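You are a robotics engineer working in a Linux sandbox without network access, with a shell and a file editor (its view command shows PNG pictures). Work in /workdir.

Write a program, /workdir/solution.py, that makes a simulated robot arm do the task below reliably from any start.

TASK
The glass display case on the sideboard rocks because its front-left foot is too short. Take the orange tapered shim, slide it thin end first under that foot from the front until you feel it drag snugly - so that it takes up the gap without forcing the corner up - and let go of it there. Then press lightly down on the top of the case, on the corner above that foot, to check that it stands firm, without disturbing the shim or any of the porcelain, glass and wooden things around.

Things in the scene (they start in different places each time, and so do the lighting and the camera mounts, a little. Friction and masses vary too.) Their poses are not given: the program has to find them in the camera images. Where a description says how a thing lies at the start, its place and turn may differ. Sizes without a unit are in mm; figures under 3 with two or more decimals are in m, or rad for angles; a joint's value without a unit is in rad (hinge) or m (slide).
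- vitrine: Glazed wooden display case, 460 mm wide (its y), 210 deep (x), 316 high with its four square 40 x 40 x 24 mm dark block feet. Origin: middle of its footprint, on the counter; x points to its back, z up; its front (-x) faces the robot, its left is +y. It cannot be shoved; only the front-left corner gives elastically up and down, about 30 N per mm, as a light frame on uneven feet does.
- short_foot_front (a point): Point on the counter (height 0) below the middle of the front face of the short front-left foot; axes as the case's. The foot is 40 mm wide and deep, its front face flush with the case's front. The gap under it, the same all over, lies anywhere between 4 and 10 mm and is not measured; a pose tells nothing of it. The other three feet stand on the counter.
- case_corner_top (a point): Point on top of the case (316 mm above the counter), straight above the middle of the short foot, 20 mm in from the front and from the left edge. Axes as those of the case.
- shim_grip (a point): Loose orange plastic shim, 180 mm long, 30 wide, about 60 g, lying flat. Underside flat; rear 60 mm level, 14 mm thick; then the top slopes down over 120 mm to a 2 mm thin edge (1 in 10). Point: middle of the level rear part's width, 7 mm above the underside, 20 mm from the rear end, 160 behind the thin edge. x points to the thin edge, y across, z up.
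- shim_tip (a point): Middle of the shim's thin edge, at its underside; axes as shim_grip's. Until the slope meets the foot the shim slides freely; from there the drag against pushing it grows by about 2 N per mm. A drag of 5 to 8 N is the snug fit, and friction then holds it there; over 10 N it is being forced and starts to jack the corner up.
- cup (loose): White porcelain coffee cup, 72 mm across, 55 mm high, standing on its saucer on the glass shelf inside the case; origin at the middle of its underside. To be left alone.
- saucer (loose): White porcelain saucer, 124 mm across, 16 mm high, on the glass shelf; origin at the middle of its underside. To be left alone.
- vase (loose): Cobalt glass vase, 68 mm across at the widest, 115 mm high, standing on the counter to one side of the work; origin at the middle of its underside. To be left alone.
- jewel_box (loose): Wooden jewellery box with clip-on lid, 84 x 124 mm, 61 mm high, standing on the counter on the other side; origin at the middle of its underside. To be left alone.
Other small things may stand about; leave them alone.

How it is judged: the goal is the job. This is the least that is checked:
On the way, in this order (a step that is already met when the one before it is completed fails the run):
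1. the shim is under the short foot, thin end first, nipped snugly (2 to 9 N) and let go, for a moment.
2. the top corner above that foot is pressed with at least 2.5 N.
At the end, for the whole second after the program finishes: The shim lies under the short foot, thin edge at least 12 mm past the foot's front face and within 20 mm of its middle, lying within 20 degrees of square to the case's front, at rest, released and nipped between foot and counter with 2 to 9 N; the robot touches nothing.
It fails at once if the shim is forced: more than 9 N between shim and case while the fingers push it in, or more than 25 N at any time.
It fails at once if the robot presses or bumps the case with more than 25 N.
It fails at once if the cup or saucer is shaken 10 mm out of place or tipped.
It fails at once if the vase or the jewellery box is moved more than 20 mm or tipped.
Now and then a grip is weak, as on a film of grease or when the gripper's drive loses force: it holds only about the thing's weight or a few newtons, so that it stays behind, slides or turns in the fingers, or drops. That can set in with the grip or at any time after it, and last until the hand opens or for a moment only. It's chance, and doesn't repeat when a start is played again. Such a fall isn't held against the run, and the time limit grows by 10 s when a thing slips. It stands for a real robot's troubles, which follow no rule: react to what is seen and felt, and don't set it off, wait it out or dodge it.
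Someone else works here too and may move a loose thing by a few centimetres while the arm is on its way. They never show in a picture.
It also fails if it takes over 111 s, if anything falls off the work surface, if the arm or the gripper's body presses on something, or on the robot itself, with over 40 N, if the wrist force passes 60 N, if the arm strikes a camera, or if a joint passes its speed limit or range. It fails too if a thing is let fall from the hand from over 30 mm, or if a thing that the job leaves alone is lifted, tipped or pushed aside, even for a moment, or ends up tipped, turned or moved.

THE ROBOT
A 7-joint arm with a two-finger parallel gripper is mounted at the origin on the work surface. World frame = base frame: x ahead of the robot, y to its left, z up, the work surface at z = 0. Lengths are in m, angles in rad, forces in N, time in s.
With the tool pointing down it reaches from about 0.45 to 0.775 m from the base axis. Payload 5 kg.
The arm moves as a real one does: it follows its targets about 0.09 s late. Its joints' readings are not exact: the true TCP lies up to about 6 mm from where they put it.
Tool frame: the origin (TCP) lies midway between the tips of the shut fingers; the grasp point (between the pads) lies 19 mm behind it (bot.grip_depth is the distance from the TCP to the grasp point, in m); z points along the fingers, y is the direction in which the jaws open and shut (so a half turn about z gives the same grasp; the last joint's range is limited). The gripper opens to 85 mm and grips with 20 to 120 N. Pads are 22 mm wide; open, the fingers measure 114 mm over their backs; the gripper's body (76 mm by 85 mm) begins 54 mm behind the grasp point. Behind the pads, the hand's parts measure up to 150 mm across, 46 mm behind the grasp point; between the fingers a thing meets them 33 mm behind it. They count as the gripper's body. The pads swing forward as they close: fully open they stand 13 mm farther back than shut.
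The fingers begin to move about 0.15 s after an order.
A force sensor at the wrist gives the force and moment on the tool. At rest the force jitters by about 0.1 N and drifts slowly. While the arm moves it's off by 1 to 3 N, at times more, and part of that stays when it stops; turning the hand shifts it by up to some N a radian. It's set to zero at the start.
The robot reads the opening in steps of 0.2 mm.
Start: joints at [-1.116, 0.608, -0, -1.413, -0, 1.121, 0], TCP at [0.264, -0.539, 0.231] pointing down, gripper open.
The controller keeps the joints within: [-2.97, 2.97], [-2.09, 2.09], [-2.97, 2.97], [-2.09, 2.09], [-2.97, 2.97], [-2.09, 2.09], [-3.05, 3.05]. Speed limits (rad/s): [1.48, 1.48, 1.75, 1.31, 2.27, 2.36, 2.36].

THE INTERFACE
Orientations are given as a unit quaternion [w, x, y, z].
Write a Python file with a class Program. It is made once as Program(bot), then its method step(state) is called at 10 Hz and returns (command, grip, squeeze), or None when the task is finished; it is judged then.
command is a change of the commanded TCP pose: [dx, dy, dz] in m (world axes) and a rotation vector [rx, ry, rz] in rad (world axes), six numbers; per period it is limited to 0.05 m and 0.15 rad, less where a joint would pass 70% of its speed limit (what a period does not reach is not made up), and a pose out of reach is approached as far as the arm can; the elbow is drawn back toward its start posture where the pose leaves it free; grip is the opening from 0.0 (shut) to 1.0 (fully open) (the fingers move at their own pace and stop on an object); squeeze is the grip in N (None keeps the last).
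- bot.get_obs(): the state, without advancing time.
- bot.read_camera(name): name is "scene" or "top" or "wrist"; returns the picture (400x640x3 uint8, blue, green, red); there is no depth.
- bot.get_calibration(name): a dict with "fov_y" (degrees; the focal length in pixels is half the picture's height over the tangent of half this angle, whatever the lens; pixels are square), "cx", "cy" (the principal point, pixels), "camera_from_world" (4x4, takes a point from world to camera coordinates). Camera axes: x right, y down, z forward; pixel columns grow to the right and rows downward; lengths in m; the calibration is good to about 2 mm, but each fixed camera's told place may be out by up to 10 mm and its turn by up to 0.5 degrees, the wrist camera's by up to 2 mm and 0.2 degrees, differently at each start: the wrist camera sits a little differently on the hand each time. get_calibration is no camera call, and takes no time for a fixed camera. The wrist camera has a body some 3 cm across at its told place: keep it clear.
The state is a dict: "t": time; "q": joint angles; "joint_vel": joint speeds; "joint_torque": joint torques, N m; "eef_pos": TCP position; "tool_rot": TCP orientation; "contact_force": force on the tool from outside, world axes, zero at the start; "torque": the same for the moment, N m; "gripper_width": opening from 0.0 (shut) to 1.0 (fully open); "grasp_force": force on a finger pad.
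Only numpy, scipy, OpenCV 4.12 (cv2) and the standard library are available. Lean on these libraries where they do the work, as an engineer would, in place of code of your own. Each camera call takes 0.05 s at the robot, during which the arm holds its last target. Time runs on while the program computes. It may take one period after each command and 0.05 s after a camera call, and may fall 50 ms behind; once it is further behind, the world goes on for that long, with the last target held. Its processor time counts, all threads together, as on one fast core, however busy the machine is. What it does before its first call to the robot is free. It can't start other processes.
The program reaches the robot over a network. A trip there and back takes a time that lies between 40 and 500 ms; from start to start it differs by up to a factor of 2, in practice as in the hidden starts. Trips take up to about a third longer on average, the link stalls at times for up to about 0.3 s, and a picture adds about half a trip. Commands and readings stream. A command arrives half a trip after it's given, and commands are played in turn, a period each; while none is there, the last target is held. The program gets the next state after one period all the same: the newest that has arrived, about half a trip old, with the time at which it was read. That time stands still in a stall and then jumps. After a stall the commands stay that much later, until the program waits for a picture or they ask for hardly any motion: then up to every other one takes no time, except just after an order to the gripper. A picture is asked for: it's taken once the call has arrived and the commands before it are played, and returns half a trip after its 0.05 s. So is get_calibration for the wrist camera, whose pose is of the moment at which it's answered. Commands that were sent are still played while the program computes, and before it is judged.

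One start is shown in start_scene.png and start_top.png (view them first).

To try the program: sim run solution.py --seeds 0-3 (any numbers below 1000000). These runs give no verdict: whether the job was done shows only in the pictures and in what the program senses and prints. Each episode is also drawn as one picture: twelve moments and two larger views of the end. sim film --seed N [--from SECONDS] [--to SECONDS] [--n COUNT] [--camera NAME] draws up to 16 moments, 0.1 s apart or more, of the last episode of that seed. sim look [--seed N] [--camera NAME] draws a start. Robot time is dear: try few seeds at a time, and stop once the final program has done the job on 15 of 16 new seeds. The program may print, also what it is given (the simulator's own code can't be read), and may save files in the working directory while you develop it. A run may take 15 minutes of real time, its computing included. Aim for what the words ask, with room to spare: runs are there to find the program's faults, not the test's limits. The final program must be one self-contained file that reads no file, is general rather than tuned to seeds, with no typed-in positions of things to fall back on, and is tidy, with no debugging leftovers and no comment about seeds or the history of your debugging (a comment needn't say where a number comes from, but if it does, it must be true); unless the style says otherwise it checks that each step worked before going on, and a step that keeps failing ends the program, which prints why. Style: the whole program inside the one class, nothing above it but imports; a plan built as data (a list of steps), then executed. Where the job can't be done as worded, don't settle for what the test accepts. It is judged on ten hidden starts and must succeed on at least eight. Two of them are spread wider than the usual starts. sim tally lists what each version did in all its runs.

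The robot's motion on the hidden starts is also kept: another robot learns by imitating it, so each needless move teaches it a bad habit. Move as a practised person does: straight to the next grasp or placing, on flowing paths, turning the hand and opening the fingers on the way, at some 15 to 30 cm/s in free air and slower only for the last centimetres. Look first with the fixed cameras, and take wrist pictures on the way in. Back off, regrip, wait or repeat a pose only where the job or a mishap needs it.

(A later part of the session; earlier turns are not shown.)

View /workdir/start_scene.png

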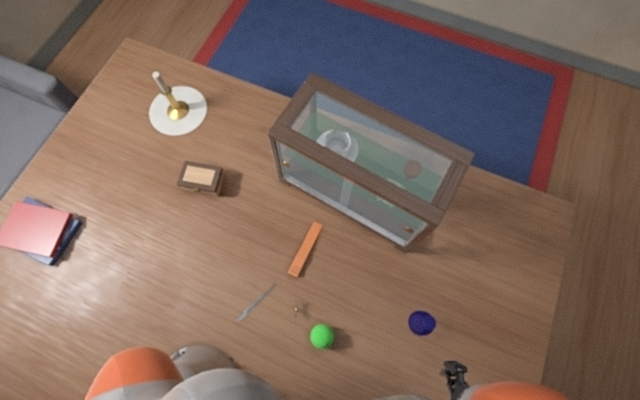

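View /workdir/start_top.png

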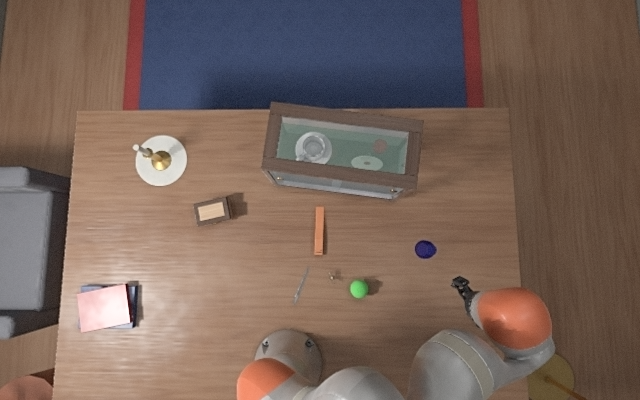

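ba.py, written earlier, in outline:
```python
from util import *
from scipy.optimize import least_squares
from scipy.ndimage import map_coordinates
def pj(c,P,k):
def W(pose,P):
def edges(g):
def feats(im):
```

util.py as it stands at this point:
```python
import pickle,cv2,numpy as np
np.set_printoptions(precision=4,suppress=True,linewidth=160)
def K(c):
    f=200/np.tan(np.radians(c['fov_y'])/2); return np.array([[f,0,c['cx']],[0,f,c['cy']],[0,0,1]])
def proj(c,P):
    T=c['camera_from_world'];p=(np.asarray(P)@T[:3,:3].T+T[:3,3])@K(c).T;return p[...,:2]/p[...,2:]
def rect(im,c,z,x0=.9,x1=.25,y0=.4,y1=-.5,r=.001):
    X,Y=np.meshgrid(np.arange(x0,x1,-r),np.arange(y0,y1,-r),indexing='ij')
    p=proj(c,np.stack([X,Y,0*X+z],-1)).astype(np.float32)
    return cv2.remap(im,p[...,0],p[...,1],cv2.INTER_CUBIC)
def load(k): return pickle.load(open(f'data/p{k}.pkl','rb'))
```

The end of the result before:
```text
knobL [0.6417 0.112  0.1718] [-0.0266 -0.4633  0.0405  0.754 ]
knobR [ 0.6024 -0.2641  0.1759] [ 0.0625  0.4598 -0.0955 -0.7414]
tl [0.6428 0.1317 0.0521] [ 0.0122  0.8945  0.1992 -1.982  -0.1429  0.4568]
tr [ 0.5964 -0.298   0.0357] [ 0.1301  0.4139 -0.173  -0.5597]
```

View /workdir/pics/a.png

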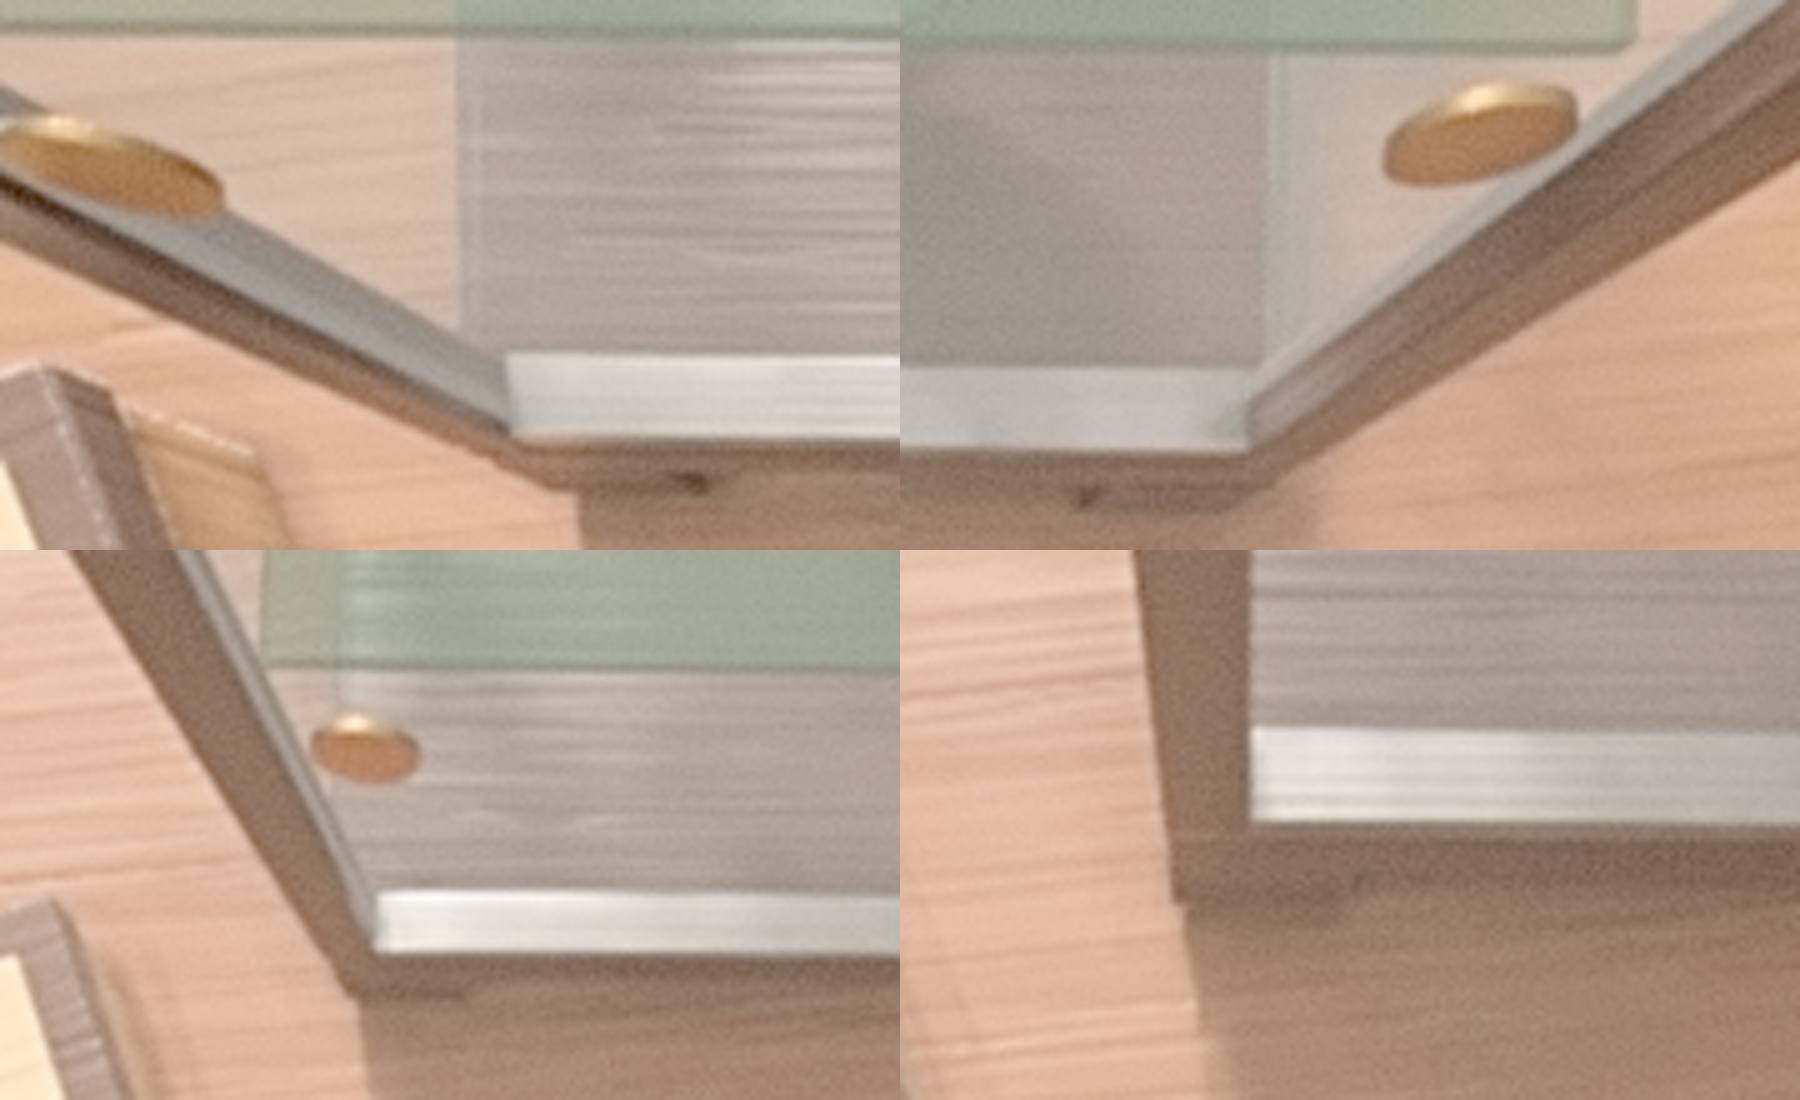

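```bash
cd /workdir; cat > ba2.py <<'E'
from ba import *
from scipy.spatial.transform import Rotation as Rot
runs=[(pickle.load(open('data/e_7199.pkl','rb')),(0,1,2,4),[.725,-.093,-.108],[.546,-.05,-.12]),(pickle.load(open('data/e_7074.pkl','rb')),(0,1,2),[.707,-.187,.13],[.501,-.15,-.43])]
def E(g):
    xt,zt,xb,yo,yi=g
    return [((xt,-.19,zt),(xt,.19,zt),0,1),((xb,-.19,zt),(xb,.19,zt),1,-1),
      ((-.104,yo,.05),(-.104,yo,.25),1,-1),((-.104,-yo,.05),(-.104,-yo,.25),1,-1),
      ((xt+.004,yi,zt),(xb-.004,yi,zt),1,-1),((xt+.004,-yi,zt),(xb-.004,-yi,zt),1,-1)]
def cal(c,m):
    c=dict(c);D=np.eye(4);D[:3,:3]=Rot.from_rotvec(m[3:]).as_matrix();D[:3,3]=m[:3];c['camera_from_world']=D@c['camera_from_world'];return c
x=np.r_[-.1,.046,-.08,.229,.212,0,runs[0][2],0,np.zeros(6),runs[1][2],0,np.zeros(6)]
def model(x,r,v):
    q=x[6+10*r:16+10*r];c=cal(runs[r][0]['pics'][v][1],q[4:]);out=[]
    for a,b,ch,sg in E(x[:5]):
        P=np.linspace(a,b,40 if abs(a[0]-b[0])<1e-6 else 8);out.append(pj(c,W(q[:4],P),x[5]))
    return out
for rng in (9,5,3,2):
    obs=[]
    for r in range(2):
      for v in runs[r][1]:
        F=feats(runs[r][0]['pics'][v][0])
        for j,(p,e) in enumerate(zip(model(x,r,v),E(x[:5]))):
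            t=np.gradient(p,axis=0);n=np.c_[t[:,1],-t[:,0]];n/=np.linalg.norm(n,axis=1)[:,None]
            if j<2: n*=-np.sign(n[:,1:])
            else: n*=(-1 if j%2==0 else 1)*np.sign(n[:,:1])
            sg=[1,-1,1,1,-1,-1][j]
            s=np.arange(-rng,rng+.01,.1);Q=p[:,None]+s[:,None]*n[:,None]
            pr=map_coordinates(F[e[2]],[Q[...,1],Q[...,0]],order=3,mode='nearest');gr=sg*np.gradient(pr,axis=1)*10;i=gr.argmax(1)
            ok=(gr.max(1)>.04)&(p[:,0]>4)&(p[:,0]<635)&(p[:,1]>4)&(p[:,1]<300)&(i>0)&(i<len(s)-1)
            obs.append((r,v,j,ok,Q[np.arange(len(p)),i],n))
    def res(x,sp=False):
        M={(r,v):model(x,r,v) for r in range(2) for v in runs[r][1]}
        o=[((M[r,v][j]-q)*n).sum(1)[ok] for r,v,j,ok,q,n in obs]
        if sp:return o
        pri=[np.r_[x[9+10*r]/.003,x[10+10*r:13+10*r]/.001,x[13+10*r:16+10*r]/.002]*.6 for r in range(2)]
        return np.concatenate(o+pri+[[(x[3]-.2295)/.0005]])
    x=least_squares(res,x,loss='soft_l1',f_scale=.4,x_scale='jac').x;print(x[:6],x[6:16],x[16:])
for ob,o in zip(obs,res(x,True)):
    if len(o):print(ob[:3],len(o),np.median(o).round(2),o.std().round(2))
E
python3 ba2.py
```

```text
[-0.1049  0.0464 -0.0851  0.2287  0.2127 -0.0009] [ 0.7223 -0.0888 -0.1226  0.0002  0.0006  0.0002 -0.0065 -0.0041  0.0018 -0.0019] [ 0.7099 -0.1896  0.136   0.0041  0.002   0.0009  0.0002 -0.0025  0.0006 -0.0019]
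[-0.1048  0.0462 -0.085   0.228   0.2116  0.0004] [ 0.7216 -0.0876 -0.1241 -0.0019  0.0016  0.0006 -0.0084 -0.0013  0.0009 -0.0023] [ 0.7096 -0.19    0.1381  0.0058  0.0013  0.0002  0.0002 -0.0049 -0.0001 -0.0003]
[-0.1047  0.0488 -0.0849  0.2279  0.2112  0.001 ] [ 0.7223 -0.0877 -0.1238 -0.0033  0.0013  0.0013 -0.0074 -0.0016  0.0011 -0.0018] [ 0.7095 -0.1893  0.138   0.0036  0.0019  0.0003  0.0002 -0.0052  0.0001 -0.0001]
[-0.1047  0.0491 -0.085   0.2278  0.2111  0.0017] [ 0.7233 -0.0878 -0.1235 -0.003   0.0009  0.0023 -0.0068 -0.0016  0.0016 -0.0014] [ 0.7093 -0.1891  0.1373  0.0032  0.0023  0.0004  0.0002 -0.0043 -0.0001 -0.0004]
(0, 0, 0) 40 -0.08 0.22
(0, 0, 1) 40 -0.11 0.2
(0, 0, 2) 19 -0.27 0.12
(0, 0, 3) 33 -0.01 0.12
(0, 0, 4) 6 0.06 0.4
(0, 0, 5) 7 0.25 0.67
(0, 1, 0) 40 0.33 0.1
(0, 1, 1) 40 -0.16 0.23
(0, 1, 2) 40 0.08 0.07
(0, 1, 3) 30 -0.01 0.08
(0, 1, 4) 8 0.34 0.28
(0, 1, 5) 7 0.23 0.54
(0, 2, 0) 31 -0.43 0.22
(0, 2, 1) 31 0.26 0.17
(0, 2, 2) 17 -0.16 0.08
(0, 2, 4) 8 0.2 0.1
(0, 4, 0) 15 -0.24 0.08
(0, 4, 1) 6 1.89 0.06
(1, 0, 0) 31 -0.45 1.27
(1, 0, 1) 40 0.04 0.15
(1, 0, 2) 22 0.28 0.21
(1, 0, 3) 8 -0.25 0.12
(1, 0, 4) 7 -0.39 0.3
(1, 0, 5) 6 0.26 0.33
(1, 1, 0) 35 -1.04 1.39
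(1, 1, 1) 35 0.06 0.21
(1, 1, 2) 21 0.43 0.34
(1, 1, 4) 7 -0.77 0.32
(1, 2, 0) 13 0.46 0.09
(1, 2, 1) 10 -1.66 0.13
(1, 2, 2) 1 1.19 0.0
(1, 2, 4) 8 0.08 0.35
```

```bash
cd /workdir; cat > solution.py <<'E'
import cv2
import numpy as np
from scipy.interpolate import BPoly
from scipy.ndimage import map_coordinates
from scipy.optimize import brentq, least_squares
from scipy.spatial.transform import Rotation


class Program:
    """Shim the short foot of the display case, then press on the corner above it.

    The shim is laid flat before the foot and pushed home with the fingertips. Lying free,
    it passes only its drag on to the wrist, and the hand can lean back as it goes in,
    which keeps the wrist camera off the case.

    A hand pose is [x, y, z, yaw, lean]: the wrist camera is on the side yaw points to, and
    a positive lean tips the hand back from it. A thing's pose is [x, y, z, yaw], z being
    the height of the counter as the arm's readings have it. The case's origin is the middle
    of its footprint, the shim's the middle of its rear end. Units: m, rad, N, s.
    """

    PERIOD = 0.1
    TRIES = 4

    # Arm and hand.
    SHOULDER = np.array([0.0, 0.0, 0.36])
    HAND_LENGTH = 0.2993        # wrist centre to TCP
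    MIN_REACH = 0.420           # shoulder to wrist centre, just short of the elbow's limit
    STROKE = 0.085
    PAD_HALF_WIDTH = 0.011
    SQUEEZE = 20.0
    SPEED, TURN_SPEED, RAMP = 0.27, 0.8, 0.5

    # Case, in its own frame.
    FOOT = np.array([-0.105, 0.21, 0.0])
    CORNER = np.array([-0.085, 0.21, 0.316])
    CASE_HULL = np.array([[x, y, z] for x in (-0.105, 0.105) for y in (-0.23, 0.23)
                          for z in (0.02, 0.316)])
    # An edge: its two ends, the direction in which the colour measure rises, that measure.
    CASE_EDGES = [((-0.104, -0.19, 0.047), (-0.104, 0.19, 0.047), (1, 0, 0), "grey"),
                  ((-0.084, -0.19, 0.047), (-0.084, 0.19, 0.047), (-1, 0, 0), "light"),
                  ((-0.104, 0.228, 0.05), (-0.104, 0.228, 0.20), (0, 1, 0), "light"),
                  ((-0.104, -0.228, 0.05), (-0.104, -0.228, 0.20), (0, -1, 0), "light")]

    # Shim, in its own frame.
    SHIM_LENGTH, SHIM_WIDTH = 0.18, 0.03
    SHIM_EDGES = [((0, -0.012, 0.014), (0, 0.012, 0.014), (1, 0, 0), "warm"),
                  ((0.003, 0.015, 0.014), (0.06, 0.015, 0.014), (0, -1, 0), "warm"),
                  ((0.003, -0.015, 0.014), (0.06, -0.015, 0.014), (0, 1, 0), "warm"),
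                  ((0.06, 0.015, 0.014), (0.17, 0.015, 0.003), (0, -1, 0), "warm"),
                  ((0.06, -0.015, 0.014), (0.17, -0.015, 0.003), (0, 1, 0), "warm")]
    GRIP_AT = 0.015             # from the rear end
    TIP_CLEARANCE = 0.010       # thin edge to foot when the shim is laid down
    FREE_DEPTH = 0.012          # the slope cannot meet the foot this early
    MAX_DEPTH = 0.092           # it has met it by here, even in the widest gap

    # Forces.
    SNUG_DRAG = 5.3
    DRAG_PER_M = 2000.0
    PRESS = 4.5

    def __init__(self, bot):
        self.bot = bot
        self.state = bot.get_obs()
        self.target = self.hand()
        self.opening = self.STROKE
        self.case = self.shim = None
        self.wrist_lens = bot.get_calibration("wrist")
        self.camera_from_tool = self.wrist_lens["camera_from_world"] @ self.world_from_tool()
        # Each step: its name, its action, and the step to go back to if it fails.
        self.plan = [("survey", self.survey, "survey"),
                     ("sight", self.sight_foot_and_shim, "sight"),
                     ("line up", self.line_up, "sight"),
                     ("grip", self.grip, "line up"),
                     ("test grip", self.test_grip, "grip"),
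                     ("carry", self.carry, "line up"),
                     ("get behind", self.get_behind, "line up"),
                     ("push", self.push, "get behind"),
                     ("press", self.press, "press"),
                     ("leave", self.leave, "leave")]
        self.commands = self.execute()

    def step(self, state):
        self.state = state
        return next(self.commands, None)

    def execute(self):
        """Run the plan. An action yields commands and returns why it failed, or None."""
        names = [name for name, _, _ in self.plan]
        failures = dict.fromkeys(names, 0)
        index = 0
        while index < len(self.plan):
            name, action, fallback = self.plan[index]
            trouble = yield from action()
            if trouble is None:
                index += 1
                continue
            failures[name] += 1
            if failures[name] == self.TRIES:
                print(f"Giving up, '{name}' failed {self.TRIES} times: {trouble}")
                return
            print(f"'{name}' failed: {trouble}; going back to '{fallback}'")
            index = names.index(fallback)
        print("Done.")

    # ---------------------------------------------------------------- steps

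    def survey(self):
        """Find case and shim roughly, with the two fixed cameras."""
        views = [(self.bot.read_camera(name), self.bot.get_calibration(name))
                 for name in ("top", "scene")]
        self.case = self.find_case(views)
        if self.case is not None:
            self.shim = self.find_shim(views, self.place(self.case, [-0.2, 0, 0]), 0.36)
        if self.case is None or self.shim is None:
            yield from self.hold(3)
            return f"the {'case' if self.case is None else 'shim'} is not to be seen"

    def sight_foot_and_shim(self):
        """On the way in, take one wrist picture of the case's base and the shim."""
        side = np.clip(self.local(self.case, self.shim[:3])[1], -0.02, 0.10)
        goal = self.pose_at(self.case, [-0.27, side, 0.23], 0.3)
        rise = np.r_[self.target[:2], goal[2], self.target[3:]]
        self.opening = 0.062
        yield from self.move(*([rise] if self.target[2] < 0.15 else []), goal)
        view = self.look()
        case, seen = self.fit(view, self.case, self.CASE_EDGES, (14, 5, 2.5))
        if max(seen[:2]) < 15 or seen[2] < 8:
            return "the case's front-left corner is not clear in the wrist picture"
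        self.case = case
        shim = self.find_shim([view], self.place(case, [-0.2, side, 0]), 0.3)
        if shim is None:
            return "the shim is not in the wrist picture"
        self.shim = np.r_[shim[:2], case[2], shim[3]]

    def line_up(self):
        """Stop just over the shim's thick end and measure its place and height."""
        self.opening = 0.062
        if self.target[2] < 0.03:
            yield from self.await_fingers()
        for _ in range(3):
            goal = self.grip_pose() + [0, 0, 0.035, 0, 0]
            above = np.r_[goal[:2], goal[2] + 0.3 * abs(self.target[2] - goal[2]), goal[3:]]
            rise = np.r_[self.target[:2], goal[2], self.target[3:]]
            yield from self.move(*([rise, rise] if self.target[2] < 0.03 else [above]), goal)
            view = self.look()
            if not self.measure_shim(view):
                return "the shim is not under the hand"
            offset = self.grip_pose() - self.target
            if np.hypot(*offset[:2]) < 0.015 and abs(offset[3]) < 0.2:
                return None if self.shows_grooves(view) else "the shim lies the wrong way round"
        return "the shim does not keep its place"

    def grip(self):
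        """Go down round the thick end and shut the fingers on it."""
        if self.opening == 0:
            self.opening = 0.045
            yield from self.await_fingers()
        else:
            goal = self.grip_pose()
            yield from self.move(goal + [0, 0, 0.02, 0, 0], goal, speed=0.08)
        self.opening = 0
        yield from self.await_fingers()
        if abs(self.width() - self.SHIM_WIDTH) > 0.004:
            return f"the fingers stopped {self.width() * 1000:.0f} mm apart"

    def test_grip(self):
        for _ in range(3):
            if self.holds_shim():
                return None
            yield from self.hold(1)
        return f"the grip is weak ({self.state['grasp_force']:.0f} N)"

    def carry(self):
        """Skim the shim over the counter to lie square before the foot."""
        start = self.target.copy()
        goal = self.pose_at(self.laying_place(), [self.GRIP_AT, 0, 0], start[4])
        goal[2] = start[2] + 0.001
        tip = self.local(self.case, self.place(self.shim, [self.SHIM_LENGTH, 0, 0]))
        draw_back = max(0.0, tip[0] - self.FOOT[0] + self.TIP_CLEARANCE)
        outward = -np.r_[self.heading(self.case), 0, 0]
        lift = np.array([0, 0, 0.006, 0, 0])
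        yield from self.move(start + lift + 1.5 * draw_back * outward,
                             (start + goal) / 2 + lift + 0.5 * draw_back * outward,
                             goal + lift + 0.005 * outward, goal,
                             speed=0.18, only_while=self.holds_shim)
        arrived = np.allclose(self.target[:3], goal[:3])
        under_hand = self.target if arrived else self.hand()
        self.shim = np.r_[under_hand[:2] - self.GRIP_AT * self.heading(under_hand)[:2],
                          self.shim[2], under_hand[3]]
        if not arrived:
            return "the shim slipped in the fingers"

    def get_behind(self):
        """Let the shim lie, bring the fingertips together behind it and check its aim."""
        if self.opening == 0:
            self.opening = 0.044
            yield from self.hold(3)
        yield from self.move(self.push_pose(-0.005), speed=0.1)
        self.opening = 0.009
        yield from self.hold(2)
        if not self.measure_shim(self.look()):
            return "the shim is not in front of the fingers"
        return self.misplacement(0.007, 0.08)

    def push(self):
        """Slide the shim in until it drags snugly."""
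        origin = self.shim.copy()
        ahead = self.heading(origin)
        start_depth = self.depth()
        yield from self.move(self.push_pose(0), self.push_pose(self.FREE_DEPTH - start_depth), speed=0.03)

    def press(self):
        yield from self.hold(1)

    def leave(self):
        yield from self.hold(1)

    # ---------------------------------------------------------------- geometry of the job

    @staticmethod
    def heading(pose):
        return np.array([np.cos(pose[3]), np.sin(pose[3]), 0.0])

    @staticmethod
    def place(pose, points):
        """Points of a thing's frame, in the world."""
        return Rotation.from_rotvec([0, 0, pose[3]]).apply(points) + pose[:3]

    @staticmethod
    def local(pose, points):
        """Points of the world, in a thing's frame."""
        return Rotation.from_rotvec([0, 0, -pose[3]]).apply(points - pose[:3])

    def pose_at(self, thing, point, lean):
        """The hand at a point of a thing, facing as it does, leaning as far as reach allows."""
        return self.within_reach(np.r_[self.place(thing, point), thing[3], lean])

    def within_reach(self, pose):
        """Close to the base, lean the hand forward enough to spare the elbow its limit."""
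        def slack(lean):
            back = np.cos(lean) * np.array([0, 0, 1]) - np.sin(lean) * self.heading(pose)
            wrist = pose[:3] + self.HAND_LENGTH * back
            return np.linalg.norm(wrist - self.SHOULDER) - self.MIN_REACH

        if slack(pose[4]) >= 0 or slack(-0.6) <= 0:
            return pose
        return np.r_[pose[:4], brentq(slack, -0.6, pose[4])]

    def laying_place(self):
        rear = self.FOOT - [self.SHIM_LENGTH + self.TIP_CLEARANCE, 0, 0]
        return np.r_[self.place(self.case, rear)[:2], self.shim[2], self.case[3]]

    def fingertip_height(self, lean):
        """TCP height at which the pads' lowest edge is just clear of the counter."""
        return 0.0045 + self.PAD_HALF_WIDTH * abs(np.sin(lean))

    def grip_pose(self):
        """The grip on the shim, with a lean that can be kept until it is laid down."""
        lean = min(self.pose_at(pose, [self.GRIP_AT - 0.005, 0, 0.005], 0.05)[4]
                   for pose in (self.shim, self.laying_place()))
        return self.pose_at(self.shim, [self.GRIP_AT, 0, self.fingertip_height(lean)], lean)

    def push_pose(self, travel):
        """Fingertips against the shim's rear end once it has gone `travel` further."""
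        point = np.array([travel - self.PAD_HALF_WIDTH, 0, 0.006])
        pose = self.pose_at(self.shim, point, np.clip(1.5 * (self.depth() + travel), 0.05, 0.14))
        pose[2] = self.shim[2] + 0.001 + self.fingertip_height(pose[4])
        return pose

    def depth(self):
        """How far the thin edge is past the foot's front face."""
        tip = self.place(self.shim, [self.SHIM_LENGTH, 0, 0])
        return self.local(self.case, tip)[0] - self.FOOT[0]

    def misplacement(self, max_offset, max_skew):
        """What is wrong with the shim's aim at the foot, or None."""
        offset = self.local(self.shim, self.place(self.case, self.FOOT))[1]
        skew = self.shim[3] - self.case[3]
        if abs(offset) > max_offset or abs(skew) > max_skew:
            return (f"the shim is {abs(offset) * 1000:.0f} mm off the foot's middle "
                    f"and {abs(np.degrees(skew)):.0f} degrees off square")

    # ---------------------------------------------------------------- arm and hand

    def world_from_tool(self):
        frame = np.eye(4)
        frame[:3, :3] = Rotation.from_quat(np.roll(self.state["tool_rot"], -1)).as_matrix()
        frame[:3, 3] = self.state["eef_pos"]
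        return frame

    def hand(self):
        """The hand's pose as last read."""
        x, y, z = self.world_from_tool()[:3, 0]
        return np.r_[self.state["eef_pos"], np.arctan2(y, x), np.arcsin(z)]

    def width(self):
        return self.state["gripper_width"] * self.STROKE

    def holds_shim(self):
        return (abs(self.width() - self.SHIM_WIDTH) < 0.004
                and self.state["grasp_force"] > 0.4 * self.SQUEEZE)

    def command(self, pose):
        """The command that takes the target to `pose`."""
        old, new = (Rotation.from_euler("ZYX", [p[3], -p[4], np.pi]) for p in (self.target, pose))
        change = np.r_[pose[:3] - self.target[:3], (new * old.inv()).as_rotvec()]
        self.target = np.array(pose)
        return change, self.opening / self.STROKE, self.SQUEEZE

    def hold(self, periods):
        for _ in range(periods):
            yield self.command(self.target)

    def await_fingers(self):
        """Hold still until the fingers have reached their opening or stopped on something."""
        first = self.width()
        for _ in range(15):
            before = self.width()
            yield from self.hold(1)
            stopped = abs(self.width() - before) < 0.001 < abs(self.width() - first)
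            if abs(self.width() - self.opening) < 0.003 or (
                    stopped and self.width() < self.SHIM_WIDTH + 0.004 and self.opening == 0):
                return

    def move(self, *poses, speed=SPEED, only_while=lambda: True):
        """Follow the Bezier curve of these poses, easing in and out; brake if told to."""
        curve = BPoly(np.array([self.target, *poses])[:, None], [0, 1])
        grid = np.linspace(0, 1, 100)
        steps = np.diff(curve(grid), axis=0)
        pace = np.hypot(np.linalg.norm(steps[:, :3], axis=1) / speed,
                        np.linalg.norm(steps[:, 3:], axis=1) / self.TURN_SPEED)
        cruise = np.r_[0, np.cumsum(pace)]
        count = int(np.ceil((cruise[-1] + self.RAMP) / self.PERIOD))
        times = (np.arange(count) + 0.5) * self.PERIOD
        rates = np.sin(np.pi / 2 * np.minimum(np.minimum(times, times[::-1]) / self.RAMP, 1)) ** 2
        done, brake = 0.0, 1.0
        for rate in rates * cruise[-1] / rates.sum():
            if brake < 1 or not only_while():
                brake -= 0.3
                if brake < 0:
                    return
            done += rate * brake
            yield self.command(self.within_reach(curve(np.interp(done, cruise, grid))))

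    # ---------------------------------------------------------------- seeing

    def look(self):
        """A wrist picture with its calibration. A view is such a pair."""
        image = self.bot.read_camera("wrist")
        self.state = self.bot.get_obs()
        pose = self.camera_from_tool @ np.linalg.inv(self.world_from_tool())
        return image, dict(self.wrist_lens, camera_from_world=pose)

    @staticmethod
    def projection(calibration):
        focal = 200 / np.tan(np.radians(calibration["fov_y"]) / 2)
        lens = np.array([[focal, 0, calibration["cx"]], [0, focal, calibration["cy"]], [0, 0, 1]])
        return lens @ calibration["camera_from_world"][:3]

    def project(self, calibration, points):
        return cv2.perspectiveTransform(np.reshape(points, (-1, 1, 3)),
                                        self.projection(calibration))[:, 0]

    @staticmethod
    def colours(image):
        """Colour measures that depend little on how bright the light is."""
        smooth = cv2.GaussianBlur(image.astype(np.float32), (0, 0), 0.8)
        blue, green, red = cv2.split(smooth)
        log_blue, log_green, log_red = cv2.split(cv2.log(smooth + 8))
        warm = log_red - (log_green + log_blue) / 2
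        return {"light": log_blue, "grey": log_blue - log_red, "warm": warm,
                "orange": warm + cv2.log(np.maximum(red - (green + blue) / 2, 5))}

    def plan_view(self, picture, calibration, centre, reach, cell):
        """Resample a picture on the level square about `centre`: columns along x, rows along y."""
        size = 2 * round(reach / cell) + 1
        x, y = centre[:2] - size // 2 * cell
        world_from_cell = np.array([[cell, 0, x], [0, cell, y], [0, 0, centre[2]], [0, 0, 1]])
        return cv2.warpPerspective(picture, self.projection(calibration) @ world_from_cell,
                                   (size, size), flags=cv2.INTER_LINEAR | cv2.WARP_INVERSE_MAP)

    @staticmethod
    def best_match(plan, centre, cell, boxes, yaws):
        """Score and pose of the best fit of concentric boxes (half length, half width, weight)."""
        half = int(max(np.hypot(a, b) for a, b, _ in boxes) / cell) + 1
        y, x = np.mgrid[-half:half + 1, -half:half + 1].astype(np.float32) * cell
        best = (-np.inf, None)
        for yaw in yaws:
            cos, sin = float(np.cos(yaw)), float(np.sin(yaw))
            along, across = abs(x * cos + y * sin), abs(y * cos - x * sin)
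            template = sum(weight * np.clip((a - along) / cell + 0.5, 0, 1)
                           * np.clip((b - across) / cell + 0.5, 0, 1) for a, b, weight in boxes)
            _, score, _, spot = cv2.minMaxLoc(cv2.matchTemplate(plan, template, cv2.TM_CCORR))
            if score > best[0]:
                xy = centre[:2] + (np.array(spot) + half - len(plan) // 2) * cell
                best = (score, np.r_[xy, 0.0, yaw])
        return best[0] * cell ** 2, best[1]

    def find_case(self, views):
        """The top of the case is a brown frame round a pane that is not brown."""
        centre, cell = np.array([0.65, 0.0, self.CORNER[2]]), 0.005
        boxes = [(0.095, 0.22, 1.0), (0.07, 0.195, -2.2), (0.045, 0.17, 1.2)]
        brown = sum(self.plan_view(np.clip((self.colours(image)["warm"] - 0.05) / 0.1, 0, 1),
                                   calibration, centre, 0.65, cell)
                    for image, calibration in views) / len(views)
        score, pose = self.best_match(brown, centre, cell, boxes, np.radians(np.arange(-30, 31, 2)))
        frame_area = 4 * (0.095 * 0.22 - 0.07 * 0.195)
        return pose if score > 0.4 * frame_area else None

    def find_shim(self, views, centre, reach):
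        """The shim is a bar more orange than the counter, and may be partly out of sight."""
        centre, cell = centre + [0, 0, 0.01], 0.003
        disc = cv2.getStructuringElement(cv2.MORPH_ELLIPSE, (17, 17))
        hull = self.place(self.case, self.CASE_HULL)
        evidence = 0
        for image, calibration in views:
            visible = np.ones(image.shape[:2], np.float32)
            if np.linalg.inv(calibration["camera_from_world"])[2, 3] > self.CORNER[2] + 0.03:
                outline = cv2.convexHull(self.project(calibration, hull).astype(np.int32))
                cv2.fillConvexPoly(visible, outline, 0)
            orange = self.colours(image)["orange"]
            orange = np.maximum(self.plan_view(orange * visible, calibration, centre, reach, cell),
                                np.percentile(orange, 40).astype(np.float32))
            bar = np.clip(cv2.morphologyEx(orange, cv2.MORPH_TOPHAT, disc) / 0.2 - 1, -1, 1)
            evidence += bar * self.plan_view(visible, calibration, centre, reach, cell) / len(views)
        half_length, half_width = self.SHIM_LENGTH / 2, self.SHIM_WIDTH / 2
        score, pose = self.best_match(evidence, centre, cell, [(half_length, half_width, 1.0)],
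                                      self.case[3] + np.radians(np.arange(-70, 71, 2)))
        if score < 0.25 * self.SHIM_LENGTH * self.SHIM_WIDTH:
            return None
        return np.r_[self.place(pose, [-half_length, 0, 0]), pose[3]]

    def measure_shim(self, view):
        """Update the shim's pose from a close wrist picture; False if it is not there."""
        rough = self.find_shim([view], self.place(self.shim, [0.09, 0, 0]), 0.22)
        if rough is None:
            return False
        rough[2] = self.shim[2]
        pose, seen = self.fit(view, rough, self.SHIM_EDGES, (9, 4, 2.5))
        if seen[0] < 8 or min(seen[1] + seen[3], seen[2] + seen[4]) < 20:
            return False
        self.shim = pose
        return True

    def shows_grooves(self, view):
        """Dark grooves cross the thick end only."""
        line = self.place(self.shim, np.linspace([0.003, 0, 0.014], [0.03, 0, 0.014], 80))
        red = map_coordinates(view[0][..., 2], self.project(view[1], line).T[::-1], order=1)
        return red.min() < 0.8 * np.median(red)

    def fit(self, view, start, edges, ranges):
        """Fit a thing's pose to its edges, looking for them within ever fewer pixels.

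        Returns the pose and, for each edge, at how many of 30 points it was found.
        """
        image, calibration = view
        measures = self.colours(image)
        points = np.concatenate([np.linspace(a, b, 30) for a, b, _, _ in edges])
        rises = np.repeat([rise for _, _, rise, _ in edges], 30, axis=0)

        def pixels(pose, shift=0.0):
            return self.project(calibration, self.place(pose, points + shift))

        pose = start
        for span in ranges:
            guess = pixels(pose)
            normals = np.gradient(guess.reshape(-1, 30, 2), axis=1).reshape(-1, 2)[:, ::-1] * [1, -1]
            normals *= np.sign(np.sum(normals * (pixels(pose, 0.001 * rises) - guess), 1))[:, None]
            normals /= np.linalg.norm(normals, axis=1, keepdims=True)
            offsets = np.arange(-span, span + 0.1, 0.25)
            probes = (guess[:, None] + offsets[:, None] * normals[:, None]).reshape(len(edges), -1, 2)
            profiles = np.concatenate([
                map_coordinates(measures[edge[3]], probe.T[::-1], order=1, mode="nearest")
                for edge, probe in zip(edges, probes)]).reshape(len(points), -1)
            slopes = profiles[:, 4:] - profiles[:, :-4]
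            peaks = slopes.max(axis=1, keepdims=True)
            near_peak = abs(np.arange(slopes.shape[1]) - slopes.argmax(axis=1)[:, None]) <= 6
            weights = np.maximum(slopes - 0.5 * peaks, 0) * near_peak + 1e-9
            found = guess + normals * (weights @ offsets[2:-2] / weights.sum(axis=1))[:, None]
            usable = (peaks[:, 0] > 0.025) & np.all(
                (guess > 4) & (guess < np.array(image.shape[1::-1]) - 5), axis=1)

            def misses(candidate):
                return np.sum((pixels(candidate) - found) * normals, axis=1)

            def residuals(candidate):
                return np.r_[misses(candidate)[usable], (candidate - start) / [0.02, 0.02, 0.005, 0.1]]

            pose = least_squares(residuals, pose, loss="cauchy", f_scale=span / 5, x_scale=0.01,
                                 max_nfev=15).x
        return pose, (usable & (abs(misses(pose)) < 1.2)).reshape(-1, 30).sum(axis=1)
E
cat > offline.py <<'E'
from util import *
from solution import Program
import time
P=Program.__new__(Program)
for k in range(12):
    d=load(k);V=[(d[n],d[n+'_cal']) for n in ('top','scene')];t=time.time()
    P.case=P.find_case(V);t1=time.time();print(k,P.case,P.find_shim(V,P.place(P.case,[-.2,0,0]),.36),round(t1-t,2),round(time.time()-t1,2))
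for f,c,ks in (('7199',[.72,-.08,0,-.11],(0,1,2)),('7074',[.707,-.187,0,.13],(0,1))):
    d=pickle.load(open(f'data/e_{f}.pkl','rb'))
    for k in ks:
        v=d['pics'][k][:2];t=time.time();P.case,seen=P.fit(v,np.array(c),P.CASE_EDGES,(14,5,2.5));print(f,k,P.case,seen,round(time.time()-t,2))
        if k==0:P.shim=P.find_shim([v],P.place(P.case,[-.2,0,0]),.3);print(P.shim)
    for k in ((5,6) if f=='7199' else (2,3,4)):
        v=d['pics'][k][:2];t=time.time();print(k,P.measure_shim(v),P.shim,P.shows_grooves(v),P.fit(v,P.shim,P.SHIM_EDGES,(2.5,))[1],round(time.time()-t,2))
E
OMP_NUM_THREADS=1 python3 offline.py
```

```text
0 [ 0.72   -0.08    0.     -0.1047] [ 0.45   -0.0376  0.     -0.1396] 0.05 0.04
1 [ 0.76   -0.18    0.     -0.0349] [ 0.4485 -0.1962  0.     -0.3491] 0.04 0.04
2 [ 0.765  -0.17    0.     -0.1396] [ 0.4504 -0.1216  0.      0.1047] 0.04 0.04
3 [ 0.72   -0.16    0.      0.0349] [ 0.4512 -0.0681  0.      0.0349] 0.04 0.04
4 [ 0.76   -0.095   0.      0.0698] [ 0.4017 -0.0517  0.     -0.0698] 0.04 0.04
5 [ 0.705  -0.185   0.      0.1396] [ 0.4187 -0.1132  0.     -0.4189] 0.04 0.04
6 [ 0.74   -0.145   0.     -0.0349] [ 0.4048 -0.0458  0.      0.2443] 0.04 0.04
7 [ 0.74   -0.135   0.      0.1396] [ 0.4389 -0.0885  0.      0.2094] 0.04 0.04
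8 [ 0.775  -0.125   0.      0.1047] [ 0.4015 -0.1571  0.     -0.3491] 0.04 0.04
9 [ 0.725  -0.22    0.      0.0698] [ 0.3949 -0.0846  0.      0.1745] 0.04 0.04
10 [ 0.745  -0.235   0.     -0.1047] [ 0.4365 -0.1727  0.      0.1745] 0.04 0.04
11 [ 0.71   -0.235   0.     -0.1047] [ 0.3976 -0.1459  0.      0.2793] 0.04 0.04
7199 0 [ 0.7204 -0.0886  0.0037 -0.1209] [30 30 19 30] 0.02
[ 0.4475 -0.0477  0.     -0.1209]
7199 1 [ 0.7194 -0.0889  0.0031 -0.1217] [30 30 30 29] 0.01
7199 2 [ 0.727  -0.0885 -0.0089 -0.1222] [25 25 17  0] 0.01
5 True [ 0.4602 -0.0508  0.0258 -0.1117] True [28 30 30 19 19] 0.05
6 True [ 0.4587 -0.0507  0.0184 -0.1117] True [30 30 27 17 17] 0.05
7074 0 [ 0.7079 -0.1924  0.0022  0.1393] [27 30 22  8] 0.02
[ 0.4217 -0.1176  0.     -0.4192]
7074 1 [ 0.712  -0.1855 -0.0096  0.1391] [14 26 22  0] 0.01
2 True [ 0.4229 -0.1197  0.0055 -0.4186] True [27 30 28 29 30] 0.05
3 True [ 0.423  -0.1192  0.003  -0.4179] True [30 28 26 26 26] 0.05
4 True [ 0.4253 -0.1198  0.0023 -0.4178] True [30 24 24 23 23] 0.05
```

```bash
cd /workdir; python3 -c "
from util import *
from solution import Program
P=Program.__new__(Program)
rows=[]
for f,k,s in (('7199',6,[ 0.4587,-0.0507,0.0,-0.1117]),('7074',3,[0.423,-0.1192,0.003,-0.4179])):
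    im,c=pickle.load(open(f'data/e_{f}.pkl','rb'))['pics'][k][:2]
    w=P.colours(im)['warm'];s=np.array(s)
    print(P.project(c,P.place(s,[[0,.015,.014],[0,-.015,.014],[0.045,.015,.014],[0.045,-.015,.014]])))
    r=190 if k==6 else 215
    for c0 in ((302,355) if k==6 else (288,338)):print(im[r-5:r+5,c0:c0+14].mean(0).T.round(0),w[r-5:r+5,c0:c0+14].mean(0).round(2))
    z=lambda a:cv2.resize(a[120:300,270:400],None,fx=5,fy=5,interpolation=cv2.INTER_NEAREST)
    rows+=[z(im),z(cv2.cvtColor(np.clip(w*250,0,255).astype(np.uint8),8))]
cv2.imwrite('pics/a.png',cv2.resize(np.hstack(rows),None,fx=.75,fy=.75))
"
```

View /workdir/pics/a.png

```text
[[308.8624 247.3023]
 [359.1935 246.2022]
 [306.1731 174.0706]
 [360.6928 172.8122]]
[[ 41.  42.  40.  36.  33.  35.  53.  62.  61.  58.  57.  58.  59.  58.]
 [ 58.  59.  58.  55.  54.  59.  81.  93.  95.  94.  94.  95.  96.  96.]
 [ 95.  95.  95.  94.  97. 109. 138. 157. 164. 166. 167. 170. 171. 171.]] [0.59 0.59 0.61 0.66 0.72 0.74 0.7  0.69 0.71 0.74 0.76 0.76 0.77 0.77]
[[ 68.  69.  69.  70.  74.  75.  77.  71.  54.  46.  46.  52.  53.  57.]
 [106. 106. 107. 108. 111. 111. 112. 103.  83.  71.  69.  74.  74.  78.]
 [184. 186. 186. 187. 189. 188. 184. 170. 142. 124. 116. 117. 116. 120.]] [0.73 0.72 0.72 0.71 0.7  0.68 0.65 0.65 0.68 0.69 0.65 0.59 0.56 0.54]
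[[298.3891 282.8769]
 [345.4107 282.4467]
 [295.3979 218.0101]
 [346.2021 217.3769]]
[[ 86.  85.  82.  79.  82. 109. 130. 113.  95.  91.  90.  90.  91.  90.]
 [116. 116. 112. 110. 114. 142. 165. 149. 132. 129. 129. 130. 131. 130.]
 [166. 167. 166. 168. 178. 213. 243. 232. 219. 218. 219. 220. 221. 220.]] [0.48 0.5  0.52 0.55 0.55 0.52 0.51 0.56 0.62 0.66 0.67 0.67 0.67 0.68]
[[ 54.  56.  57.  60.  57.  47.  34.  28.  32.  36.  37.  36.  36.  41.]
 [ 82.  85.  85.  86.  82.  70.  54.  46.  48.  52.  53.  52.  52.  57.]
 [149. 151. 149. 148. 139. 120.  98.  84.  81.  82.  82.  81.  81.  87.]] [0.74 0.73 0.7  0.68 0.66 0.68 0.71 0.7  0.64 0.58 0.55 0.54 0.54 0.52]
```

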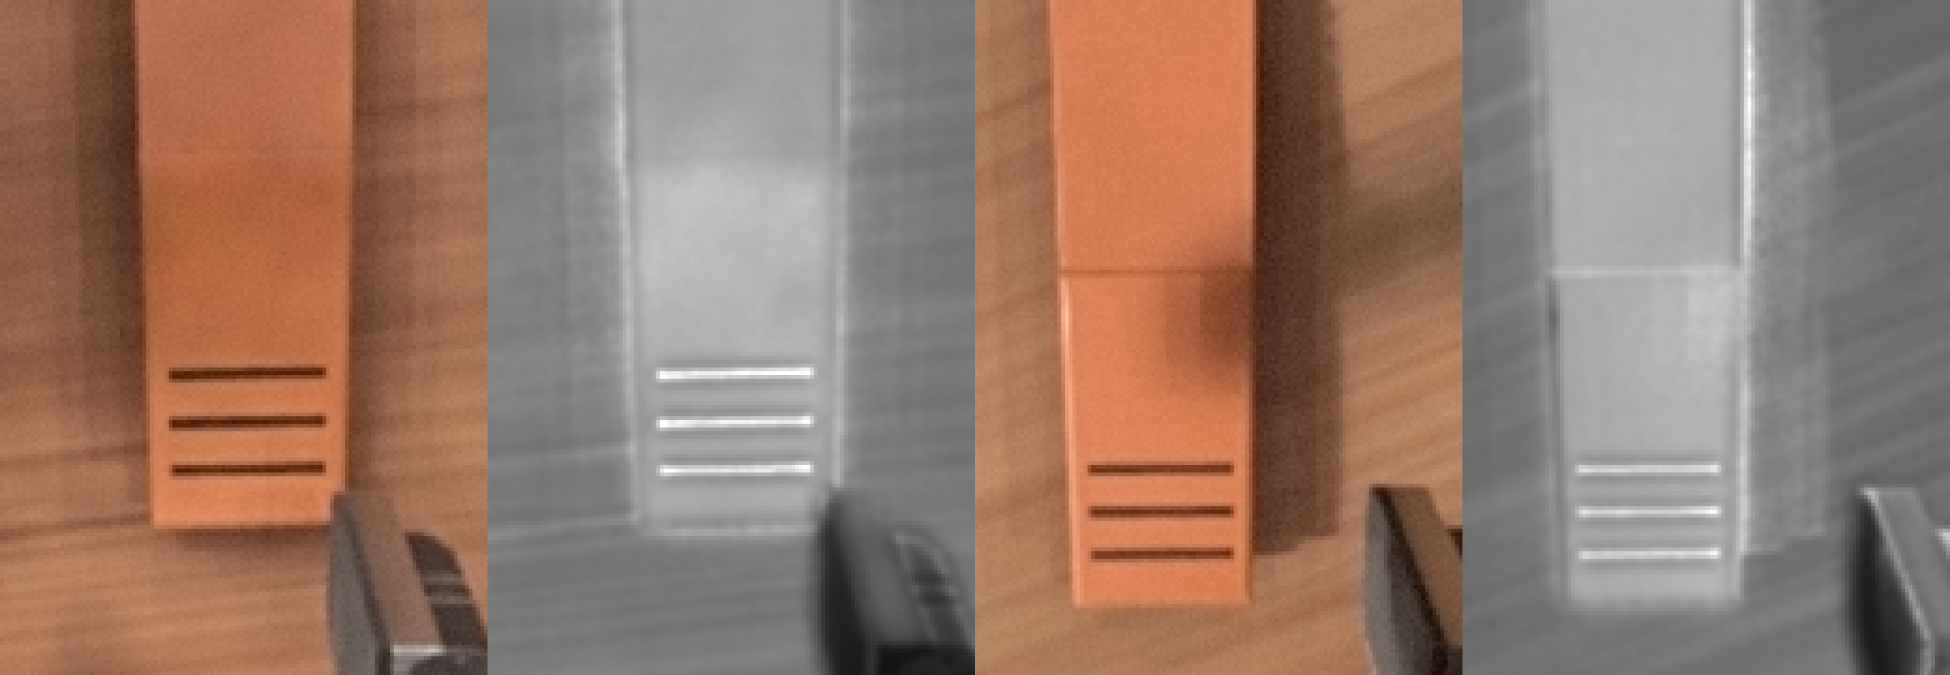

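```bash
cd /workdir; sed -i 's/, "warm")/, "red")/; s/return {"light": log_blue,/return {"light": log_blue, "red": red \/ 160,/; s/\[0.02, 0.02, 0.005, 0.1\]/[0.02, 0.02, 0.0025, 0.1]/; s/self.SHIM_EDGES, (9, 4, 2.5)/self.SHIM_EDGES, (7, 4, 2.5)/' solution.py; OMP_NUM_THREADS=1 python3 offline.py | tail -12
cat > rec.py <<'E'
import pickle, numpy as np
_ns={}; exec(open('/workdir/solution.py').read(),_ns); Base=_ns['Program']
class Rec(Base):
    def __init__(s,bot):
        s.log=[];s.tag='';s.npic=0;s.key=None
        super().__init__(bot)
        s.key='%05d'%(abs(bot.get_calibration('top')['camera_from_world'][0,3])*1e6%1e5);print('key',s.key)
        s.f=open(f'/workdir/data/r_{s.key}.pkl','wb')
        def wrap(n,a):
            def g():
                s.tag=n;t=s.state['t'];r=yield from a()
                print(f"{n} {t:.1f}-{s.state['t']:.1f} case",np.round(s.case,4),'shim',None if s.shim is None else np.round(s.shim,4),r or '');return r
            return g
        s.plan=[(n,wrap(n,a),b) for n,a,b in s.plan]
    def look(s):
        v=super().look();pickle.dump(('pic',v[0],v[1],s.tag,s.case,s.shim),s.f);s.f.flush();return v
    def step(s,st):
        pickle.dump(('log',s.tag,s.target.copy(),st),s.f);s.f.flush();return super().step(st)
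E
cat > exp2.py <<'E'
exec(open('/workdir/rec.py').read())
class Program(Rec):
    def F(s):return s.state['contact_force']
    def touch(s,lim,ref):
        yield from s.hold(4);f0=s.F()[2]
        while s.F()[2]-f0<2 and s.target[2]>lim: yield s.command(s.target-[0,0,.0001,0,0])
        print('touch',s.tag,(s.hand()[2]-ref)*1e3,s.target[4]);yield from s.hold(5);print('peak',s.F()[2]-f0,(s.hand()[2]-ref)*1e3)
    def push(s):
        p=s.target.copy();s.tag='touch';yield from s.touch(-.012,s.shim[2]);yield from s.move(p);s.tag='slide'
        e=s.heading(s.shim);x=s.FREE_DEPTH-s.depth()
        yield from s.move(s.push_pose(0),s.push_pose(x),speed=.03);h=[]
        for i in range(270):
            x+=.0003;yield s.command(s.push_pose(x));h.append(-s.F()@e)
            if i>15 and h[-1]-np.median(h[-40:-10])>3.3:break
        s.tag='hold';yield from s.hold(10);s.measure_shim(s.look());print('depth',s.depth(),x,s.shim,s.misplacement(0,0))
        s.tag='back'
        for i in range(20): x-=.00015;yield s.command(s.push_pose(x))
        yield from s.hold(10);s.measure_shim(s.look());print('depth',s.depth())
    def press(s):
        s.opening=0;s.keep=s.target.copy()
        a=s.pose_at(s.case,[-.26,.21,.1],.2);b=s.pose_at(s.case,[-.26,.21,.34],.2);c=s.pose_at(s.case,s.CORNER+[0,0,.008],.1)
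        yield from s.move(a);s.look();yield from s.move(b,b,b+[0,0,.05,0,0],c+[0,0,.05,0,0],c);s.look();s.tag='top'
        yield from s.touch(.3,s.shim[2]+.316);yield from s.move(c+[0,0,.03,0,0])
E
cat > show.py <<'E'
from util import *
import sys
def read(key):
    f=open(f'data/r_{key}.pkl','rb');L=[]
    try:
        while 1:L.append(pickle.load(f))
    except EOFError:pass
    return [l[1:] for l in L if l[0]=='log'],[l[1:] for l in L if l[0]=='pic']
def plot(series,w=900,h=260,title=''):
    im=np.full((h,w,3),255,np.uint8);X=np.concatenate([s[0] for s in series]);Y=np.concatenate([s[1] for s in series])
    x0,x1,y0,y1=X.min(),X.max()+1e-6,np.floor(Y.min()),np.ceil(Y.max())
    f=lambda x,y:np.c_[30+(np.array(x)-x0)/(x1-x0)*(w-40),h-15-(np.array(y)-y0)/(y1-y0)*(h-30)].astype(np.int32)
    for y in np.arange(y0,y1+1,max(1,(y1-y0)//10)):
        p=f([x0,x1],[y,y]);cv2.line(im,*map(tuple,p),(220,)*3);cv2.putText(im,'%d'%y,(2,int(p[0,1])+4),0,.4,(0,0,0))
    for x in np.arange(np.ceil(x0/5)*5,x1,5):
        p=f([x,x],[y0,y1]);cv2.line(im,*map(tuple,p),(220,)*3);cv2.putText(im,'%d'%x,(int(p[0,0]),h-2),0,.35,(0,0,0))
    for (x,y),c in zip(series,[(0,0,255),(0,160,0),(255,0,0)]):cv2.polylines(im,[f(x,y)],False,c,1,cv2.LINE_AA)
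    cv2.putText(im,title,(40,14),0,.5,(0,0,0));return im
if __name__=='__main__':
    log,pics=read(sys.argv[1]);P=[p[0] for p in pics]
    while len(P)%3:P.append(0*P[0])
    cv2.imwrite('pics/a.png',np.vstack([np.hstack(P[i:i+3]) for i in range(0,len(P),3)]))
    for i,(tag,p,s) in enumerate(log):
        if len(sys.argv)>2 and tag in sys.argv[2].split(',') and (len(sys.argv)<4 or i%int(sys.argv[3])==0):print(i,tag,round(s['t'],2),(p[:3]*1e3).round(2),p[4].round(2),((s['eef_pos']-p[:3])*1e3).round(2),s['contact_force'].round(1),round(s['gripper_width']*85,1),round(s['grasp_force']),s['q'][3].round(2))
E
sim run exp2.py --seeds 1-2
```

```text
7199 0 [ 0.7204 -0.0886  0.0037 -0.1209] [30 30 19 30] 0.02
[ 0.4475 -0.0477  0.     -0.1209]
7199 1 [ 0.7194 -0.0889  0.003  -0.1218] [30 30 30 29] 0.01
7199 2 [ 0.7271 -0.0885 -0.0092 -0.1221] [24 24 17  0] 0.02
5 True [ 0.4523 -0.0508  0.0043 -0.1128] True [30 30 30 22 22] 0.05
6 True [ 0.4522 -0.0507  0.004  -0.1125] True [30 30 28 20 20] 0.05
7074 0 [ 0.708  -0.1924  0.0022  0.1392] [27 30 22  8] 0.01
[ 0.4217 -0.1175  0.     -0.4193]
7074 1 [ 0.709  -0.1911 -0.0001  0.1397] [23 26 22  0] 0.02
2 True [ 0.4244 -0.1178  0.0029 -0.4219] True [30 30 30 30 30] 0.05
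3 True [ 0.4242 -0.1178  0.0019 -0.4216] True [30 30 30 26 26] 0.05
4 True [ 0.4152 -0.1138  0.0023 -0.421 ] True [17 22 20 25 26] 0.06
seed 1: stopped at 30.52 s: the force at the wrist passed 60 N (30.52 s, 0.22 s of it while the program computed)
  peaks (forces smoothed over 0.04 s; joint_speed as a share of its limit): {'wrist_N': 69.58, 'joint_speed': 0.42}
  printed:
    key 87865
    survey 0.1-0.1 case [ 0.72   -0.08    0.     -0.1047] shim [ 0.45   -0.0376  0.     -0.1396] 
    sight 0.1-4.2 case [ 0.7209 -0.0875  0.0047 -0.1206] shim [ 0.4467 -0.0478  0.0047 -0.1206] 
    line up 4.2-5.9 case [ 0.7209 -0.0875  0.0047 -0.1206] shim [ 0.4524 -0.0509  0.003  -0.1125] 
    grip 5.9-7.6 case [ 0.7209 -0.0875  0.0047 -0.1206] shim [ 0.4524 -0.0509  0.003  -0.1125] 
    test grip 7.6-7.6 case [ 0.7209 -0.0875  0.0047 -0.1206] shim [ 0.4524 -0.0509  0.003  -0.1125] 
    carry 7.6-9.4 case [ 0.7209 -0.0875  0.0047 -0.1206] shim [ 0.4533  0.1564  0.003  -0.1206] 
    get behind 9.4-11.2 case [ 0.7209 -0.0875  0.0047 -0.1206] shim [ 0.4533  0.157   0.0039 -0.1241] 
    touch touch -0.42654877931420315 0.05
    peak 11.458795084974643 -0.5925397926125594
    depth 0.035248968558005675 0.04813563892321062 [ 0.49828259  0.15155452  0.00420574 -0.12133219] the shim is 0 mm off the foot's middle and 0 degrees off square
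seed 2: stopped at 47.28 s: the force at the wrist passed 60 N (47.28 s, 0.27 s of it while the program computed)
  peaks (forces smoothed over 0.04 s; joint_speed as a share of its limit): {'wrist_N': 66.61, 'joint_speed': 0.45}; upsets: ['shim was moved 19 mm at 4.8 s']
  printed:
    key 29936
    survey 0.1-0.1 case [ 0.765  -0.17    0.     -0.1396] shim [ 0.4534 -0.1216  0.      0.1047] 
    sight 0.1-4.0 case [ 0.7592 -0.1771  0.0023 -0.1266] shim [ 0.442  -0.1308  0.0023  0.1178] 
    line up 4.0-6.9 case [ 0.7592 -0.1771  0.0023 -0.1266] shim [ 0.4624 -0.1411  0.004   0.11  ] 
    grip 6.9-8.6 case [ 0.7592 -0.1771  0.0023 -0.1266] shim [ 0.4624 -0.1411  0.004   0.11  ] 
    test grip 8.6-8.6 case [ 0.7592 -0.1771  0.0023 -0.1266] shim [ 0.4624 -0.1411  0.004   0.11  ] 
    carry 8.6-10.4 case [ 0.7592 -0.1771  0.0023 -0.1266] shim [ 0.4931  0.0685  0.004  -0.1266] 
    get behind 10.4-12.2 case [ 0.7592 -0.1771  0.0023 -0.1266] shim [ 0.4922  0.0675  0.0036 -0.1197] 
    touch touch -0.04273265414780989 0.05
    peak 15.745359704227056 -0.2151300563799129
    depth 0.07828875990095432 0.09323169175996465 [ 0.58055455  0.0564356   0.00391225 -0.12110226] the shim is 0 mm off the foot's middle and 0 degrees off square
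seed 1 drawn, picture: /workdir/pics/film_16_1.png
seed 2 drawn, picture: /workdir/pics/film_16_2.png
2 run
```

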